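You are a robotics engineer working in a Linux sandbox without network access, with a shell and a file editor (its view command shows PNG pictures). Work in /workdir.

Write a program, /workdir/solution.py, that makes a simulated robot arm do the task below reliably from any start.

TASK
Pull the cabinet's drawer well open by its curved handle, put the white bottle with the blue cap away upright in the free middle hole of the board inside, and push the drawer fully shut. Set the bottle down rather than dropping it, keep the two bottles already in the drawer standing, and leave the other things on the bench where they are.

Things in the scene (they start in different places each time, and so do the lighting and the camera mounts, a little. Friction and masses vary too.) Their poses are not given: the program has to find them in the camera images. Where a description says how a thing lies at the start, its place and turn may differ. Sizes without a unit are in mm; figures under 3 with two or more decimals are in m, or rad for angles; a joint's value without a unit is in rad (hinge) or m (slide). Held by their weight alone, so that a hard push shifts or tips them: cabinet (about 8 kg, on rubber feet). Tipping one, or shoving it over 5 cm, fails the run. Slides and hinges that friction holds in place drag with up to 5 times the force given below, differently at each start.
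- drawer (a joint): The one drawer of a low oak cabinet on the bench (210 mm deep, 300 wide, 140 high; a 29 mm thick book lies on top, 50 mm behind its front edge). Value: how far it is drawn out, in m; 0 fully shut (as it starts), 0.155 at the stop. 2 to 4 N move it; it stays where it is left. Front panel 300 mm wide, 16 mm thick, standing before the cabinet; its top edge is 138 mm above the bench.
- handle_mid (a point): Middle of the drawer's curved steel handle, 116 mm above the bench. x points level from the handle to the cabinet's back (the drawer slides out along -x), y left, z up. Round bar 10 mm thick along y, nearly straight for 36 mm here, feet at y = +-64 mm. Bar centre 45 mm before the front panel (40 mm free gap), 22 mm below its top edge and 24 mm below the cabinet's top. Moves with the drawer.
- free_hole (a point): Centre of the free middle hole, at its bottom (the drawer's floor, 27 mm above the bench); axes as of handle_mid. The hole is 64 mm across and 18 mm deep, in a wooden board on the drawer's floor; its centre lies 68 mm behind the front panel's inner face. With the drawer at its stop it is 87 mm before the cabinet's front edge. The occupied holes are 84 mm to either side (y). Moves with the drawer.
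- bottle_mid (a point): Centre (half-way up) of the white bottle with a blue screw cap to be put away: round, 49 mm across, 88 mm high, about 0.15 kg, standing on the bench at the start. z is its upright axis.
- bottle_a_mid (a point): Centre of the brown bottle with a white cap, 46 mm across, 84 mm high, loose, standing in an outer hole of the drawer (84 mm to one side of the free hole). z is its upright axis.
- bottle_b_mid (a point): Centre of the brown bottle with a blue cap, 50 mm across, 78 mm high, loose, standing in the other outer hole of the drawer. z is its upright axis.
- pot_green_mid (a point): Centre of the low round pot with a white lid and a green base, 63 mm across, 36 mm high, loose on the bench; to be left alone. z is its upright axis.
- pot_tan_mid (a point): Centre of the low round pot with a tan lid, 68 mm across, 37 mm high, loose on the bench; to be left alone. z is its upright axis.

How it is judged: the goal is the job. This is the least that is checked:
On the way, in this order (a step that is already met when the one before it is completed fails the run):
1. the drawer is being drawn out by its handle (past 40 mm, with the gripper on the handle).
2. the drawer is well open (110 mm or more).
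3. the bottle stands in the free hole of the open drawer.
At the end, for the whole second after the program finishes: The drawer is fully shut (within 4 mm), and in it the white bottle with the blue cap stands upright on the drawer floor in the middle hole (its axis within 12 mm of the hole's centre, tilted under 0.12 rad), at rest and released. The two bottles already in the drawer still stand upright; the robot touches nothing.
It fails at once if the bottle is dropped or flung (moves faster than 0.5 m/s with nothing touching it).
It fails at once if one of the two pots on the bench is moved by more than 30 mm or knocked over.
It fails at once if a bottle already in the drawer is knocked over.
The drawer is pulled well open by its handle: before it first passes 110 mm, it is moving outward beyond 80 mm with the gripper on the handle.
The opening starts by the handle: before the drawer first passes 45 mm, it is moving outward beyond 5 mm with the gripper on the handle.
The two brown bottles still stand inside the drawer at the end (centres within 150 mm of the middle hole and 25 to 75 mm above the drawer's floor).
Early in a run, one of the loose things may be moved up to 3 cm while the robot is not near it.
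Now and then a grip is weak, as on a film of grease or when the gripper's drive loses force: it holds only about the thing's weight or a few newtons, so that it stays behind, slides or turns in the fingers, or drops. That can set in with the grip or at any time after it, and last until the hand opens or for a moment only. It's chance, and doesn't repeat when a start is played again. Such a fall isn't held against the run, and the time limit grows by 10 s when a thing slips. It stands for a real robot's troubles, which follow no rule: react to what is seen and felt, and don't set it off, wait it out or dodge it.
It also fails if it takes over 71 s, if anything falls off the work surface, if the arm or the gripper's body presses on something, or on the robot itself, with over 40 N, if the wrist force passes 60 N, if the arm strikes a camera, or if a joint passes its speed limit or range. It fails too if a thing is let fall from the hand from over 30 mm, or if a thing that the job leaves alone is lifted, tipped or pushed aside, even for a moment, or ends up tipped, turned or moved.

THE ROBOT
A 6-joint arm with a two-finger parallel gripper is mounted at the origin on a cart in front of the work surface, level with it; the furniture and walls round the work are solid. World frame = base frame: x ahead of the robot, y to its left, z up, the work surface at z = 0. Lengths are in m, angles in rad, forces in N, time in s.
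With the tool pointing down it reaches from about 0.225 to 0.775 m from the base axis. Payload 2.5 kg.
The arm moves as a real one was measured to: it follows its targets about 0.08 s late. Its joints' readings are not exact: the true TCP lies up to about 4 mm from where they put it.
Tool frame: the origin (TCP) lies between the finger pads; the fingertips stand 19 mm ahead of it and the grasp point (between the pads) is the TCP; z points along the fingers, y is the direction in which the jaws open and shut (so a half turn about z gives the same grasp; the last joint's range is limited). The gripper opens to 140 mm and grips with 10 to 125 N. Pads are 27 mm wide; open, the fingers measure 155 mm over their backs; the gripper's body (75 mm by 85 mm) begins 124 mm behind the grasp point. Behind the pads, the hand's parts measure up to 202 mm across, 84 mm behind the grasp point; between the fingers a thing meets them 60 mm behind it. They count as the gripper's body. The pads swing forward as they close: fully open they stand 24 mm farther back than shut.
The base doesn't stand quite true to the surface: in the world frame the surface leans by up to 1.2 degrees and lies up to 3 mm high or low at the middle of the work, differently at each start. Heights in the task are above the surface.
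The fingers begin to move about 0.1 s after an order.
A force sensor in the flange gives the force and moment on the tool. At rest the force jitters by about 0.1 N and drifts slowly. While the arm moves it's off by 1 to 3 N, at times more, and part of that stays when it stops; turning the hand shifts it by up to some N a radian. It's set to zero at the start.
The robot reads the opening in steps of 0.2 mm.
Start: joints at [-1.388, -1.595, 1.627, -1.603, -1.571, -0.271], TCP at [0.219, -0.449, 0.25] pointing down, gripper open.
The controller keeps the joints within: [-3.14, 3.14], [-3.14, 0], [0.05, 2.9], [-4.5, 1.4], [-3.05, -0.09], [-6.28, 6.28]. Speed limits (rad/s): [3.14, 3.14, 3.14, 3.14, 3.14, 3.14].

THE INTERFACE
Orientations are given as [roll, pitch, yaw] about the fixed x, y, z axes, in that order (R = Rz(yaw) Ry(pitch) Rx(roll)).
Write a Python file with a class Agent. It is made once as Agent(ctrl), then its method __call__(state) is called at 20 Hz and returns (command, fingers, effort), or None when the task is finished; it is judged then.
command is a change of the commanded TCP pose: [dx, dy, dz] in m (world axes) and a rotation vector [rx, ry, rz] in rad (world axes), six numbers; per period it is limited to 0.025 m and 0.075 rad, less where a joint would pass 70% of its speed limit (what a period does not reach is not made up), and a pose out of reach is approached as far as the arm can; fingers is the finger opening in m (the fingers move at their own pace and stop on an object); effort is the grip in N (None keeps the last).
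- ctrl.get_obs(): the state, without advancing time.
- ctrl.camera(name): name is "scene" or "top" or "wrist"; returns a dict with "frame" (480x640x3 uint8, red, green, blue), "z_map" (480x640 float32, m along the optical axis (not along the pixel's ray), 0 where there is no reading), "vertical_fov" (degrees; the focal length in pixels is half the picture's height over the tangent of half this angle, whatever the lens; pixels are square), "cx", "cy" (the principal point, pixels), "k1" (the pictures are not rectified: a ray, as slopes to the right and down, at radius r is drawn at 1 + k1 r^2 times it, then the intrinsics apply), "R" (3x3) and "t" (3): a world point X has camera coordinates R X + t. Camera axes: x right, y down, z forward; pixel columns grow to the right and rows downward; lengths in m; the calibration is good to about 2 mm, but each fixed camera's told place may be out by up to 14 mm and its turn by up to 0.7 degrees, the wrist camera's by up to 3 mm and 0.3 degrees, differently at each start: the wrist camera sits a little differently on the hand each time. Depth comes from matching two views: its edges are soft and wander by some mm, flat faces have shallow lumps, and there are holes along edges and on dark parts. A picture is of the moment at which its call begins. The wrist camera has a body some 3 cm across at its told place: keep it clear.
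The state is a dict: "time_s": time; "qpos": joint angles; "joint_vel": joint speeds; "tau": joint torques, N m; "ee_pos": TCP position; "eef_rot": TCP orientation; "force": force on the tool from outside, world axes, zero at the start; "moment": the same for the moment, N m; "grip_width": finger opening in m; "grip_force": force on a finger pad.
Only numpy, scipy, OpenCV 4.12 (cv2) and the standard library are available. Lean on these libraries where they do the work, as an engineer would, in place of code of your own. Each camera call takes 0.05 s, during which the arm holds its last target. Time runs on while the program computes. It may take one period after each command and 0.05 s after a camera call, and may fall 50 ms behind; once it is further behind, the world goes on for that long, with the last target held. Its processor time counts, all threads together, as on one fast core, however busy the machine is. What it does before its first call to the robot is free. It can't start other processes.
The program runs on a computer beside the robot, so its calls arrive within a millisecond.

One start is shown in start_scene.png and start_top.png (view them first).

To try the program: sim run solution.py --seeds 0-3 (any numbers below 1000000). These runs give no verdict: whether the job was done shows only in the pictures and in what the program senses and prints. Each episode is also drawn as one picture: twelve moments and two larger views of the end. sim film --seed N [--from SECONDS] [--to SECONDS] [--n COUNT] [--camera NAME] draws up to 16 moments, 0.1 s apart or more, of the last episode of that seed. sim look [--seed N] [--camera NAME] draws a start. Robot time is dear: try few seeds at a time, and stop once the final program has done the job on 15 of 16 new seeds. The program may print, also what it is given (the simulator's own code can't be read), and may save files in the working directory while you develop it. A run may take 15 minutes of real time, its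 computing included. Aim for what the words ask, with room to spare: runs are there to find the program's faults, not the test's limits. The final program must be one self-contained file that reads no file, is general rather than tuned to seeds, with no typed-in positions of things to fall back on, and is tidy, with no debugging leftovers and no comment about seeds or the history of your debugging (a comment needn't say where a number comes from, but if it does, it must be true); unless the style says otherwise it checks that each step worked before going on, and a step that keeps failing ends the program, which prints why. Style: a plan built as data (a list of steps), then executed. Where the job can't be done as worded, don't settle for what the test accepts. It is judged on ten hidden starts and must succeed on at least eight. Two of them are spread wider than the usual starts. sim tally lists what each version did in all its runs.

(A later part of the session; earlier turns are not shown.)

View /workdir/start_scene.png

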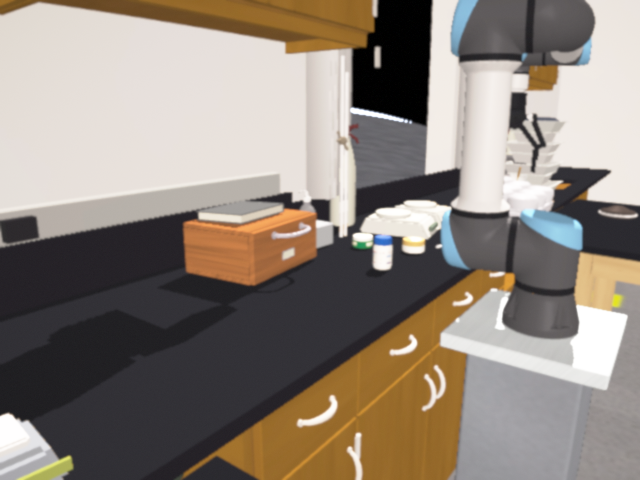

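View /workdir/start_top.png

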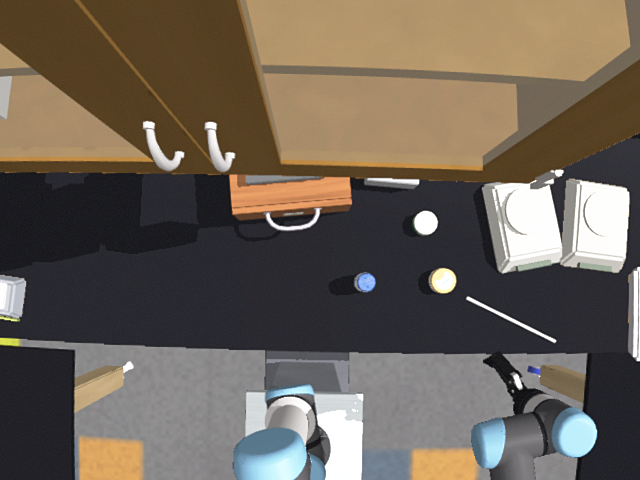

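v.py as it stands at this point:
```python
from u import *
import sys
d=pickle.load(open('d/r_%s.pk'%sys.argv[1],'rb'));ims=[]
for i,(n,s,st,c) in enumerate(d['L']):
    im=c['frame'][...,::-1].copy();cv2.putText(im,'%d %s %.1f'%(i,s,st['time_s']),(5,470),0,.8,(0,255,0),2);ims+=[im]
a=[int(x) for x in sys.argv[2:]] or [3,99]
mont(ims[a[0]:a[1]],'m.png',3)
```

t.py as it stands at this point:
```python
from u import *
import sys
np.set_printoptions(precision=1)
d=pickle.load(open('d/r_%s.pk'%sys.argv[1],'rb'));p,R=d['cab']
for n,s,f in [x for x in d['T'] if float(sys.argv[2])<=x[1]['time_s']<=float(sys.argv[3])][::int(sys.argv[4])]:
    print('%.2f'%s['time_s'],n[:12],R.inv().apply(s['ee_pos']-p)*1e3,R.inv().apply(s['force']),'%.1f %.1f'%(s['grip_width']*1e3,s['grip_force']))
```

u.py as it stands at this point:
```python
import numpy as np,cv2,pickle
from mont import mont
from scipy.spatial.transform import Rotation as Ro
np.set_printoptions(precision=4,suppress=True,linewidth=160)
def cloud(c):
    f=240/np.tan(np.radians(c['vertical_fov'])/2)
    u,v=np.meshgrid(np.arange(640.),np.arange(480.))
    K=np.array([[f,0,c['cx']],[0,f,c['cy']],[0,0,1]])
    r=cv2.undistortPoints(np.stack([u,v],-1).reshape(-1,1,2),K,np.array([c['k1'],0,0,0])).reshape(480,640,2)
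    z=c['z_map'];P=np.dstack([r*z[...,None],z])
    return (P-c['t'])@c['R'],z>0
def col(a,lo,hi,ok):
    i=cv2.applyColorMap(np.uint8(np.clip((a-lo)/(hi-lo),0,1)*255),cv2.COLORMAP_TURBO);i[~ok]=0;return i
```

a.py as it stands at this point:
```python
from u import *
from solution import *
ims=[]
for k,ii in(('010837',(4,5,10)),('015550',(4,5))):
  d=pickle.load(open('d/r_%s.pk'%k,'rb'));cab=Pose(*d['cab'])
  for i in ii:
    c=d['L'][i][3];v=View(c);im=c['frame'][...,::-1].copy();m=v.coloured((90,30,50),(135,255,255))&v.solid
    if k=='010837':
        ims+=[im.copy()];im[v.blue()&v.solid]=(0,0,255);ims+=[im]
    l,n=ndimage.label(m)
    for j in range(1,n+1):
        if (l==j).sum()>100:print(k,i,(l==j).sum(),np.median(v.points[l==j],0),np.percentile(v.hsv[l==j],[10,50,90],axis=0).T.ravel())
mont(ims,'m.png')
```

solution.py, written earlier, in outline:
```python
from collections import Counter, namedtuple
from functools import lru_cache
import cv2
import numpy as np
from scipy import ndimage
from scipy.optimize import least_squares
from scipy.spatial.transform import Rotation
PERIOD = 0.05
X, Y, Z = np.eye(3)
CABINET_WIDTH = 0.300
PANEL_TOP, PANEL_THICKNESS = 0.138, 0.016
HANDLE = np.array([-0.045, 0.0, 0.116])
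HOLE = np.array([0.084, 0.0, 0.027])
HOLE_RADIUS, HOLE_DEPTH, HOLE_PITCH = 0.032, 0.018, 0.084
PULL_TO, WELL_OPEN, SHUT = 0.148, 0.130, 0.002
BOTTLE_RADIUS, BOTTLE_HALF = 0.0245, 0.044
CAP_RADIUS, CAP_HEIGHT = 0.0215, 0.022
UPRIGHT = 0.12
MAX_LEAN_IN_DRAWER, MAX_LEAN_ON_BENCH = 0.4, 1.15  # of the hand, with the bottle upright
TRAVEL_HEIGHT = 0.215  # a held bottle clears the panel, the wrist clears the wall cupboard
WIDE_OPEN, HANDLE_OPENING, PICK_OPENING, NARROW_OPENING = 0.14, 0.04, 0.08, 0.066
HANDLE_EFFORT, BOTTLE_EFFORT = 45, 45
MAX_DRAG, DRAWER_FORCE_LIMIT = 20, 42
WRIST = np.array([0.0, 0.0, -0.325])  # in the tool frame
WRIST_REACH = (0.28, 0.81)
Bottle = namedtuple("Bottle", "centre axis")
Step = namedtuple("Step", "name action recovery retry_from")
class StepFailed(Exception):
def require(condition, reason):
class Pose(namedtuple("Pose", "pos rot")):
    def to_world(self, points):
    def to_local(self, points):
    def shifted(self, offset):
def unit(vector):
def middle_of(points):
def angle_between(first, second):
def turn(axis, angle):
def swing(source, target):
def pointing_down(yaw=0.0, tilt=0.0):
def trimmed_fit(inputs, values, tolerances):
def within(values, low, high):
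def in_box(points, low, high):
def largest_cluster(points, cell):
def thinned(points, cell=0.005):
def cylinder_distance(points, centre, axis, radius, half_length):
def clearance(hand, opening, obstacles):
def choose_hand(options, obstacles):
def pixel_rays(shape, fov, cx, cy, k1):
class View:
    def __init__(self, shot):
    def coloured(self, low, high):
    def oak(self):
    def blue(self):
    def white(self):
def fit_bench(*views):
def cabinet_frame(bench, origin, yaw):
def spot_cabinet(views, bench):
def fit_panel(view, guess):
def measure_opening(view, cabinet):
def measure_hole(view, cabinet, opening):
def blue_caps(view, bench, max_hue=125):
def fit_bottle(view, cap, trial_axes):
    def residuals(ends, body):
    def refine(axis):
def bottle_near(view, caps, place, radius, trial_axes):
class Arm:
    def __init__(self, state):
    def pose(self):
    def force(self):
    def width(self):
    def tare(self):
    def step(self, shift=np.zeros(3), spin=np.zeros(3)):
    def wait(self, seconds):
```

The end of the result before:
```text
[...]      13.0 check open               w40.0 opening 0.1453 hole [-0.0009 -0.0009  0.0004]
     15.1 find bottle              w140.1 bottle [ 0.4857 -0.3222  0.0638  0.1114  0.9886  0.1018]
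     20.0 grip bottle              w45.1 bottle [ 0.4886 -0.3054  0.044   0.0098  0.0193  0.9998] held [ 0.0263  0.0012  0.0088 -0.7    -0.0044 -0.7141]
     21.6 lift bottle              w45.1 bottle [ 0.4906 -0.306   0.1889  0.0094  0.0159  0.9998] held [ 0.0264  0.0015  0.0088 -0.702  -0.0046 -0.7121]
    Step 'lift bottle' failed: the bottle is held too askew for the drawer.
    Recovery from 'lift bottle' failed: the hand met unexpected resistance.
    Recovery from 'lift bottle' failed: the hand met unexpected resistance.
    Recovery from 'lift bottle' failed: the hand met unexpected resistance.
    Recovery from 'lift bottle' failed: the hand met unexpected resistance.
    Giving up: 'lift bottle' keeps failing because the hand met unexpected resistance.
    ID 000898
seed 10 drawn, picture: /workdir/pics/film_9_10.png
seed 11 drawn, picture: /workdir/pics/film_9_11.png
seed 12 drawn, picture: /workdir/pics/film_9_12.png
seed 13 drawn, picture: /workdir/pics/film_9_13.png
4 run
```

```bash
cd /workdir; python3 v.py 000898 1 10; python3 t.py 000898 21.6 32 3; python3 t.py 027028 20 25 3;python3 t.py 027028 34.5 36.3 1
```

View /workdir/m.png

View /workdir/pics/film_9_13.png

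```text
21.61 lift bottle [ -98.4 -575.5  214.8] [ 6.8  1.8 -2.2] 45.1 46.3
21.81 lift bottle [ -98.5 -575.5  214.7] [ 6.8  1.8 -2.1] 45.1 46.3
22.01 lift bottle [ -98.5 -575.5  214.7] [ 6.4  2.2 -1.7] 45.1 46.3
22.16 lift bottle [ -99.4 -576.7  214.6] [ 7.2  2.3 -2.5] 45.1 46.3
22.31 lift bottle [-101.2 -580.1  214.6] [ 7.   1.7 -1.5] 45.1 46.3
22.46 lift bottle [-103.4 -584.4  214.8] [ 7.3  0.8 -1.6] 45.1 46.4
22.61 lift bottle [-105.5 -588.3  214.9] [ 7.8  0.1 -2. ] 45.1 46.4
22.76 lift bottle [-106.6 -590.3  215. ] [ 8.7  0.3 -2.1] 45.1 46.4
22.91 lift bottle [-106.9 -590.2  215. ] [ 8.3  0.7 -1.7] 45.1 46.4
23.06 lift bottle [-106.9 -590.2  214.3] [ 8.1  0.9 -1.1] 45.1 46.4
23.21 lift bottle [-106.8 -590.2  203.5] [ 7.3  0.4 -1.1] 45.1 46.4
23.36 lift bottle [-106.8 -590.2  181.5] [ 7.2  0.7 -2.2] 45.1 46.4
23.51 lift bottle [-106.9 -590.2  154. ] [ 7.5  0.4 -1.9] 45.1 46.4
23.66 lift bottle [-107.  -590.1  126.7] [ 7.9 -0.5 -3.3] 45.1 46.4
23.81 lift bottle [-107.  -590.6  106.1] [ 1.8 15.7 51.5] 45.1 51.2
23.96 lift bottle [-107.  -590.1  108. ] [ 6.5  0.5 -1.7] 45.1 46.3
24.11 lift bottle [-107.2 -590.   108.2] [ 6.7 -0.1 -2.5] 45.1 46.4
24.26 lift bottle [-107.3 -590.   108.1] [ 6.6 -0.  -2.7] 45.1 46.4
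24.46 lift bottle [-107.3 -590.   108.2] [ 6.6  0.2 -3. ] 45.1 46.4
24.61 lift bottle [-107.5 -589.9  117. ] [ 6.1  0.4 -4.7] 45.1 46.3
24.76 lift bottle [-107.3 -590.   141.7] [ 6.8 -0.6 -2.6] 45.1 46.3
24.91 lift bottle [-107.2 -590.   173.1] [ 7.3  0.6 -1.4] 45.1 46.3
25.06 lift bottle [-107.1 -590.1  200.7] [ 7.4  1.1 -1.1] 45.1 46.3
25.21 lift bottle [-107.  -590.1  214.3] [ 6.9  0.  -0.5] 45.1 46.4
25.36 lift bottle [-106.8 -590.2  215.1] [ 7.4  0.1 -1.8] 45.1 46.4
25.51 lift bottle [-106.8 -590.2  215. ] [ 7.7  0.1 -1.6] 45.1 46.4
25.66 lift bottle [-106.8 -590.3  212.1] [ 7.7 -0.5 -0.7] 45.1 46.4
25.81 lift bottle [-106.7 -590.3  197.1] [ 7.7 -0.9  0.2] 45.1 46.4
25.96 lift bottle [-106.7 -590.3  172.5] [ 7.1  0.7 -0.5] 45.1 46.4
26.11 lift bottle [-106.8 -590.2  144.5] [ 6.  -0.4 -2.3] 45.1 46.4
26.26 lift bottle [-106.9 -590.2  118.5] [ 7.6  0.3 -2.8] 45.1 46.4
26.41 lift bottle [-106.  -592.1  106.3] [ 4.2 11.4 48.2] 45.1 51.4
26.56 lift bottle [-106.9 -590.2  108.2] [ 8.   0.3 -1.2] 45.1 46.4
26.71 lift bottle [-107.1 -590.2  108.1] [ 7.8  0.3 -1.7] 45.1 46.4
26.86 lift bottle [-107.1 -590.2  108. ] [ 6.8  0.3 -1.7] 45.1 46.4
27.06 lift bottle [-107.2 -590.1  109.1] [ 7.   0.5 -2.9] 45.1 46.3
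27.21 lift bottle [-107.2 -590.1  123.8] [ 7.3  0.2 -2.8] 45.1 46.3
27.36 lift bottle [-107.1 -590.2  151.9] [ 6.6 -0.4 -1.7] 45.1 46.3
27.51 lift bottle [-106.9 -590.3  183.2] [ 8.   0.1 -0.5] 45.1 46.3
27.66 lift bottle [-106.9 -590.3  207.3] [ 7.6 -0.3 -0.7] 45.1 46.3
27.81 lift bottle [-106.8 -590.3  215.1] [ 7.6  0.5 -1.5] 45.1 46.3
27.96 lift bottle [-106.8 -590.2  215. ] [ 7.5  0.6 -1.8] 45.1 46.3
28.11 lift bottle [-106.8 -590.3  214.1] [ 7.7  0.5 -1.1] 45.1 46.3
28.26 lift bottle [-106.7 -590.3  202.3] [ 6.7  0.1 -0.8] 45.1 46.3
28.41 lift bottle [-106.7 -590.3  178.3] [ 7.5 -0.4 -1.3] 45.1 46.3
28.56 lift bottle [-106.8 -590.3  149.1] [ 6.8  1.7 -0.7] 45.1 46.3
28.71 lift bottle [-106.9 -590.2  121.1] [ 8.  -0.7 -2.4] 45.1 46.3
28.86 lift bottle [-106.2 -591.8  106.4] [ 5.1  8.8 41.8] 45.1 50.7
29.01 lift bottle [-107.1 -589.8  108.7] [ 7.8  0.1 -2. ] 45.1 46.4
29.16 lift bottle [-107.2 -589.8  108.6] [ 7.9 -0.1 -2.4] 45.1 46.4
29.31 lift bottle [-107.2 -589.8  108.6] [ 7.8 -0.1 -2.2] 45.1 46.4
29.51 lift bottle [-107.3 -589.8  109.7] [ 7.7 -0.5 -3.3] 45.1 46.3
29.66 lift bottle [-107.4 -589.7  124.2] [ 7.3  0.  -3.7] 45.1 46.3
29.81 lift bottle [-107.2 -589.8  152.2] [ 6.8  0.3 -1.3] 45.1 46.3
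29.96 lift bottle [-107.1 -589.9  183.4] [ 7.8  0.1 -0.2] 45.1 46.3
30.11 lift bottle [-107.  -589.9  207.3] [ 6.6  0.7 -1. ] 45.1 46.3
30.26 lift bottle [-106.9 -590.1  215.1] [ 7.7 -0.1 -1.6] 45.1 46.3
30.41 lift bottle [-106.9 -590.2  215. ] [ 7.5 -0.  -2. ] 45.1 46.3
30.56 lift bottle [-106.8 -590.2  214.2] [ 8.  -0.2 -1. ] 45.1 46.3
30.71 lift bottle [-106.7 -590.2  203.5] [ 7.1 -0.5 -0.2] 45.1 46.3
30.86 lift bottle [-106.7 -590.2  181.5] [ 7.  -0.4 -2.1] 45.1 46.3
31.01 lift bottle [-106.8 -590.2  154. ] [ 7.5  0.5 -1.5] 45.1 46.3
31.16 lift bottle [-106.9 -590.1  126.7] [ 7.3  0.1 -1.6] 45.1 46.3
31.31 lift bottle [-106.9 -590.6  106.1] [ 4.1 14.3 49.1] 45.1 51.0
31.46 lift bottle [-106.8 -590.1  108. ] [ 7.3  0.1 -1.5] 45.1 46.3
31.61 lift bottle [-107.1 -590.1  108.1] [ 7.1 -0.1 -1.9] 45.1 46.4
20.03 lift bottle [ -54.9 -622.4   70.2] [ 0.  -3.  -2.7] 45.5 45.0
20.18 lift bottle [ -55.  -622.4   80.9] [ 0.6 -2.5 -2.6] 45.5 45.0
20.33 lift bottle [ -54.9 -622.5  103.5] [ 1.3 -2.7 -3. ] 45.5 45.0
20.48 lift bottle [ -54.8 -622.6  132.8] [ 1.7 -3.  -1.5] 45.5 45.0
20.63 lift bottle [ -54.7 -622.6  163.6] [ 0.7 -3.1 -2.7] 45.5 45.0
20.78 lift bottle [ -54.7 -622.7  190.8] [ 1.6 -3.3 -2.4] 45.5 45.0
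20.93 lift bottle [ -54.7 -622.7  209.4] [ 1.  -2.4 -0.9] 45.5 45.0
21.08 carry bottle [ -54.7 -622.7  215. ] [ 0.5 -2.7 -1.3] 45.5 45.0
21.28 carry bottle [ -55.  -619.4  214.7] [ 0.4 -4.3 -1.8] 45.5 45.0
21.43 carry bottle [ -55.3 -601.6  214.6] [ 0.9 -3.2 -2.5] 45.5 45.0
21.58 carry bottle [ -55.8 -568.8  214.8] [ 1.7 -3.1 -1.2] 46.7 16.5
21.73 carry bottle [ -56.5 -524.   214.8] [ 1.7 -3.5 -3.4] 45.1 50.9
21.88 carry bottle [ -57.4 -469.8  214.9] [-0.1 -4.8 -0.9] 45.1 51.0
22.03 carry bottle [ -58.5 -408.9  215. ] [ 0.8 -3.3 -1.7] 45.1 51.0
22.18 carry bottle [ -59.6 -344.   215. ] [ 2.  -3.2 -2.2] 45.1 51.0
22.33 carry bottle [ -60.8 -278.   215. ] [ 0.5 -3.  -0.1] 45.1 51.0
22.48 carry bottle [ -62.  -213.4  215. ] [ 1.4 -3.3 -2.1] 45.1 51.0
22.63 carry bottle [ -63.2 -153.   215. ] [ 0.3 -2.8 -1.9] 45.1 51.0
22.78 carry bottle [-64.3 -99.4 215. ] [ 0.9 -2.9 -1.6] 45.1 51.0
22.93 carry bottle [-65.2 -55.3 214.9] [-0.1 -1.5 -2.7] 45.1 51.0
23.08 carry bottle [-65.8 -23.5 214.9] [ 1.2 -1.6 -0.4] 45.1 51.0
23.23 carry bottle [-66.2  -6.7 214.9] [ 0.2 -1.7 -1.8] 45.1 51.0
23.38 carry bottle [-66.2  -4.  214.9] [ 0.4 -2.9 -1.8] 45.1 51.0
23.58 carry bottle [-66.2  -4.2 214.9] [ 0.7 -3.1 -2.1] 45.1 51.0
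23.73 carry bottle [-66.1  -4.7 215. ] [ 0.8 -2.5 -2.3] 45.1 51.0
23.88 carry bottle [-66.1  -4.8 215. ] [ 1.2 -3.  -2.3] 45.1 51.0
24.03 set bottle d [-66.   -4.8 213.9] [ 0.8 -2.9 -0.5] 45.1 51.0
24.18 set bottle d [-65.8  -4.7 200.4] [ 1.1 -2.1 -1.4] 45.1 51.0
24.33 set bottle d [-65.9  -4.8 174.2] [ 1.4 -3.3 -0.6] 45.1 51.0
24.48 set bottle d [-66.   -4.8 145.4] [-0.1 -3.4 -1.9] 45.1 51.0
24.63 set bottle d [-66.3  -4.8 123.1] [ 1.2 -1.7 -2.3] 45.1 51.0
24.78 set bottle d [-66.3  -4.8 115.9] [ 0.4 -2.3 -1.7] 45.1 51.0
24.93 set bottle d [-66.1  -4.8 115.5] [ 0.8 -2.2 -1. ] 45.1 51.0
34.53 push drawer [-55.5   0.1 116.9] [-7.2 -0.   3.8] 7.4 48.0
34.58 push drawer [-55.4   0.1 116.9] [-7.5 -0.3  3.7] 7.4 47.9
34.63 push drawer [-55.3   0.1 116.9] [-7.1  0.2  3.6] 7.4 47.9
34.68 push drawer [-55.1   0.1 116.9] [-7.5 -0.2  3.5] 7.4 47.9
34.73 push drawer [-54.9   0.1 116.9] [-7.3 -0.1  3.3] 7.4 47.9
34.78 push drawer [-54.6   0.1 116.9] [-7.2  0.2  4. ] 7.4 47.9
34.83 push drawer [-54.4   0.1 116.9] [-7.2  0.3  3.5] 7.4 47.9
34.88 push drawer [-54.    0.1 116.9] [-7.5  0.3  3.7] 7.4 47.9
34.93 push drawer [-53.7   0.1 116.9] [-7.7  0.9  4.4] 7.4 47.9
34.98 push drawer [-53.3   0.1 116.9] [-7.5  0.6  4.1] 7.4 47.9
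35.03 push drawer [-52.9   0.1 116.9] [-7.8  0.5  3.9] 7.4 47.9
35.08 push drawer [-52.5   0.1 116.9] [-7.5  0.3  3.9] 7.4 47.9
35.13 push drawer [-52.1   0.1 116.9] [-7.7  0.3  3.7] 7.4 47.9
35.18 push drawer [-51.6   0.1 116.9] [-7.8  0.3  4.1] 7.4 47.9
35.23 push drawer [-51.1   0.1 117. ] [-7.7  0.2  3.7] 7.4 47.9
35.28 push drawer [-50.6   0.1 116.9] [-7.8  0.4  3.7] 7.4 47.9
35.33 push drawer [-50.1   0.1 116.9] [-7.7  0.6  3.7] 7.4 47.9
35.38 push drawer [-49.5   0.1 117. ] [-7.8  1.2  3.7] 7.4 47.9
35.43 push drawer [-49.    0.1 117. ] [-7.8  0.6  3.7] 7.4 47.9
35.48 push drawer [-48.4   0.1 117. ] [-7.7  0.8  3.6] 7.4 47.9
35.53 push drawer [-47.9   0.1 117. ] [-8.   1.1  3.7] 7.4 47.9
35.58 push drawer [-47.3   0.1 117. ] [-7.4  0.5  3.5] 7.4 47.9
35.63 push drawer [-46.7   0.1 117. ] [-7.1  0.5  4.3] 7.4 47.9
35.68 push drawer [-46.5   0.1 116.9] [-15.    0.    9.9] 7.4 48.6
35.73 push drawer [-46.3   0.1 116.9] [-20.1  -0.6  12.7] 7.4 48.9
35.78 push drawer [-46.3   0.2 116.9] [-19.   -0.4  12.4] 7.4 48.9
35.83 push drawer [-46.7   0.2 116.9] [-8.5  0.1  5.2] 7.4 48.1
35.88 push drawer [-46.8   0.2 116.9] [-6.1  0.3  3.9] 7.4 47.9
35.93 push drawer [-46.6   0.2 116.9] [0.3 0.5 0.6] 17.2 0.0
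35.98 push drawer [-46.3   0.2 117. ] [-0.1  0.8  0.5] 29.7 0.0
36.03 push drawer [-46.3   0.2 116.9] [-0.1  0.7  0.3] 39.3 0.0
36.08 push drawer [-46.3   0.1 116.9] [-0.3  1.   0.2] 40.0 0.0
36.13 push drawer [-46.3   0.1 116.9] [0.1 0.6 0.3] 40.0 0.0
36.18 check shut [-46.3   0.1 116.9] [-0.   0.7  0.6] 40.0 0.0
36.23 check shut [-46.4   0.1 117. ] [-0.3  0.7 -0. ] 40.0 0.0
36.28 check shut [-46.5   0.1 118. ] [-0.7  1.  -0.9] 40.0 0.0
```

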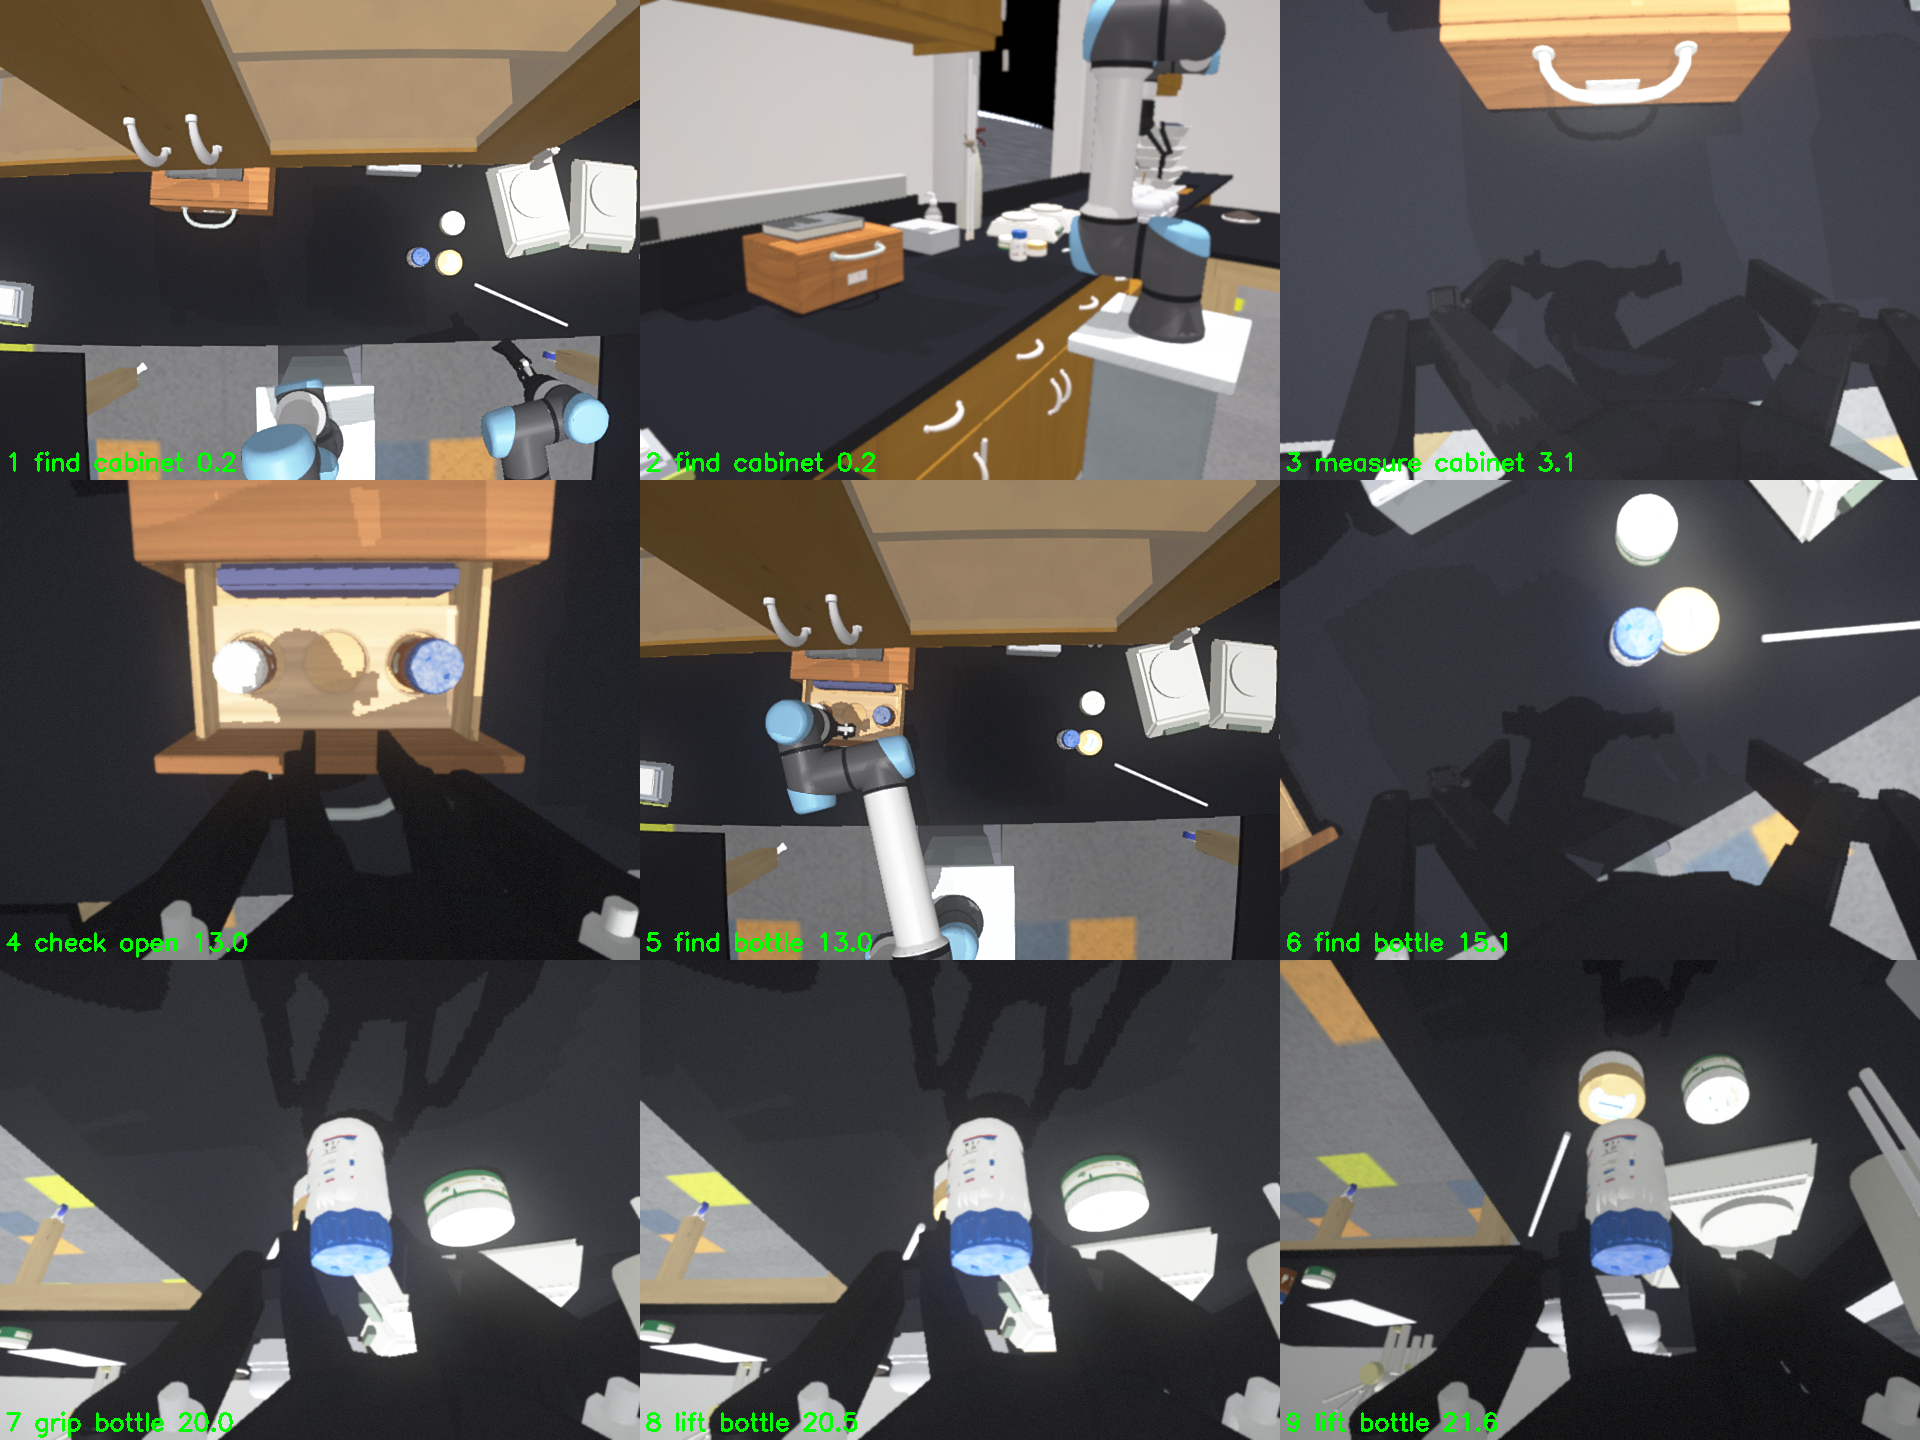

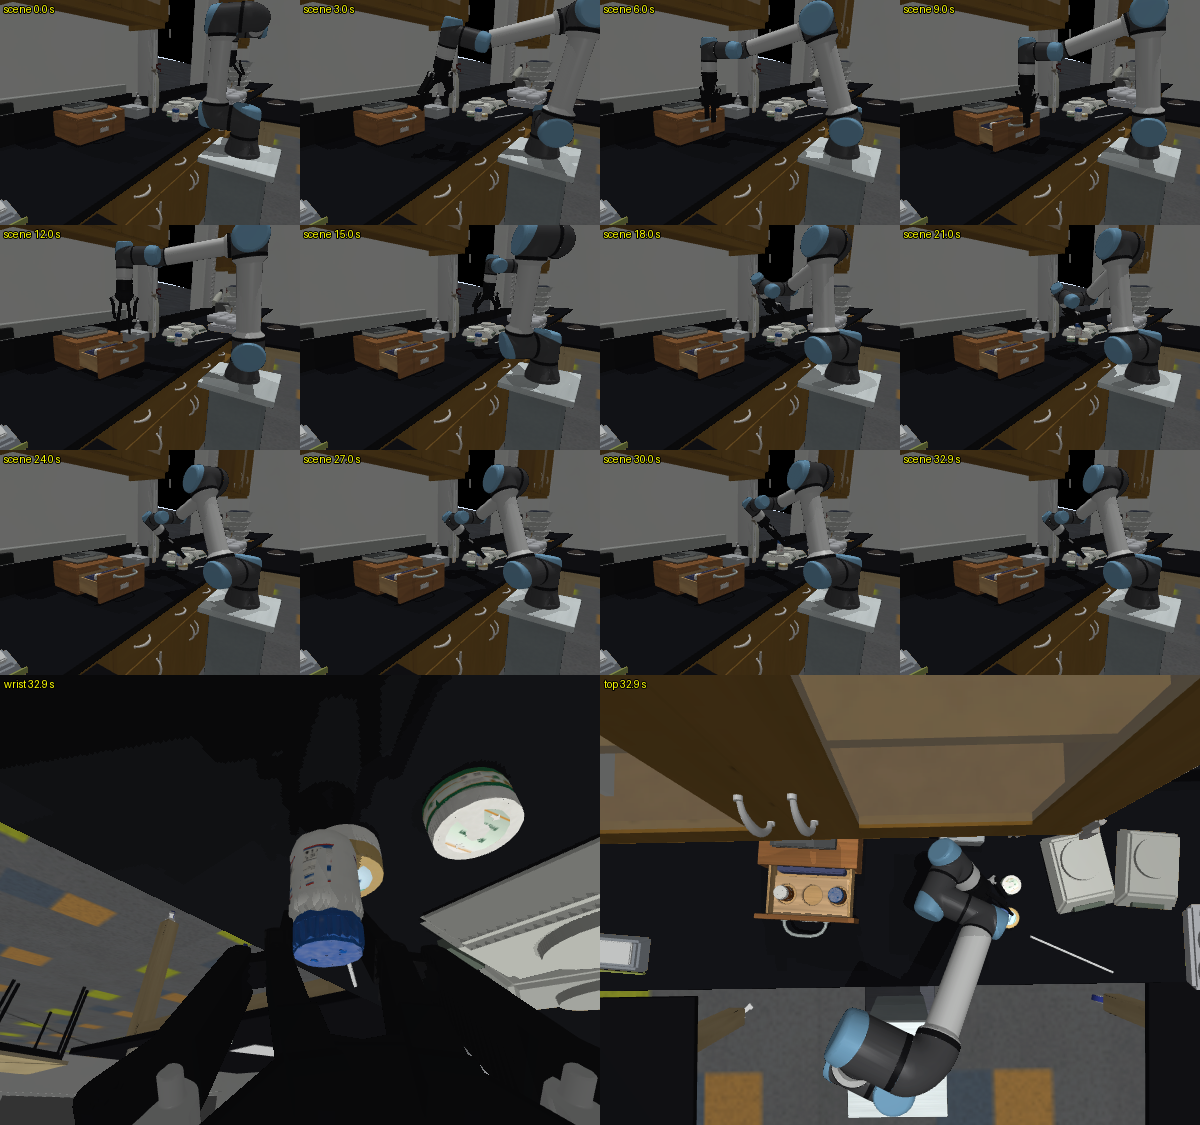

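```bash
cd /workdir; python3 t.py 027028 21.4 21.8 1; cat > a.py <<'E'
from u import *
from solution import *
import glob
d=pickle.load(open('d/r_000898.pk','rb'));c=d['L'][6][3];v=View(c);b=Pose(*d['bench'])
m=v.valid&(np.linalg.norm(v.points[...,:2]-[.487,-.305],axis=2)<.025)&(b.to_local(v.points)[...,2]>.083)
print(np.percentile(v.hsv[m],[1,10,50,90],axis=0))
im=c['frame'][...,::-1].copy();ims=[cv2.resize(im[100:220,290:450],(640,480))];im[v.blue()&v.solid]=(0,0,255);ims+=[cv2.resize(im[100:220,290:450],(640,480))]
d=pickle.load(open('d/r_027028.pk','rb'));pl=np.zeros((480,640,3),np.uint8)
for i in(1,2):
    c=d['L'][i][3];v=View(c);im=c['frame'][...,::-1].copy();im[v.oak()&v.solid]=(0,0,255);ims+=[im]
    p=fit_bench(v).to_local(v.points[v.solid&v.oak()]);p=p[in_box(p,(.45,-.1,.06),(.92,.5,.155))];pl[(480-(p[:,0]-.45)*1000).astype(int)-1,((.5-p[:,1])*1000).astype(int),i]=255
mont(ims+[pl],'m.png')
E
python3 a.py
```

View /workdir/m.png

```text
21.43 carry bottle [ -55.3 -601.6  214.6] [ 0.9 -3.2 -2.5] 45.5 45.0
21.48 carry bottle [ -55.4 -592.2  214.7] [ 1.5 -3.6 -2.6] 45.5 44.8
21.53 carry bottle [ -55.6 -581.2  214.7] [ 1.6 -3.4 -2.7] 46.2 26.2
21.58 carry bottle [ -55.8 -568.8  214.8] [ 1.7 -3.1 -1.2] 46.7 16.5
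21.63 carry bottle [ -56.  -555.1  214.8] [-0.4 -3.5 -2.5] 45.1 51.0
21.68 carry bottle [ -56.3 -540.1  214.8] [ 0.1 -1.4 -2.4] 45.1 50.9
21.73 carry bottle [ -56.5 -524.   214.8] [ 1.7 -3.5 -3.4] 45.1 50.9
21.78 carry bottle [ -56.8 -506.8  214.9] [ 0.6 -3.6 -3.7] 45.1 50.9
[[ 95.    15.04 224.  ]
 [ 96.    24.   254.  ]
 [ 99.    45.   255.  ]
 [103.    86.   255.  ]]
```

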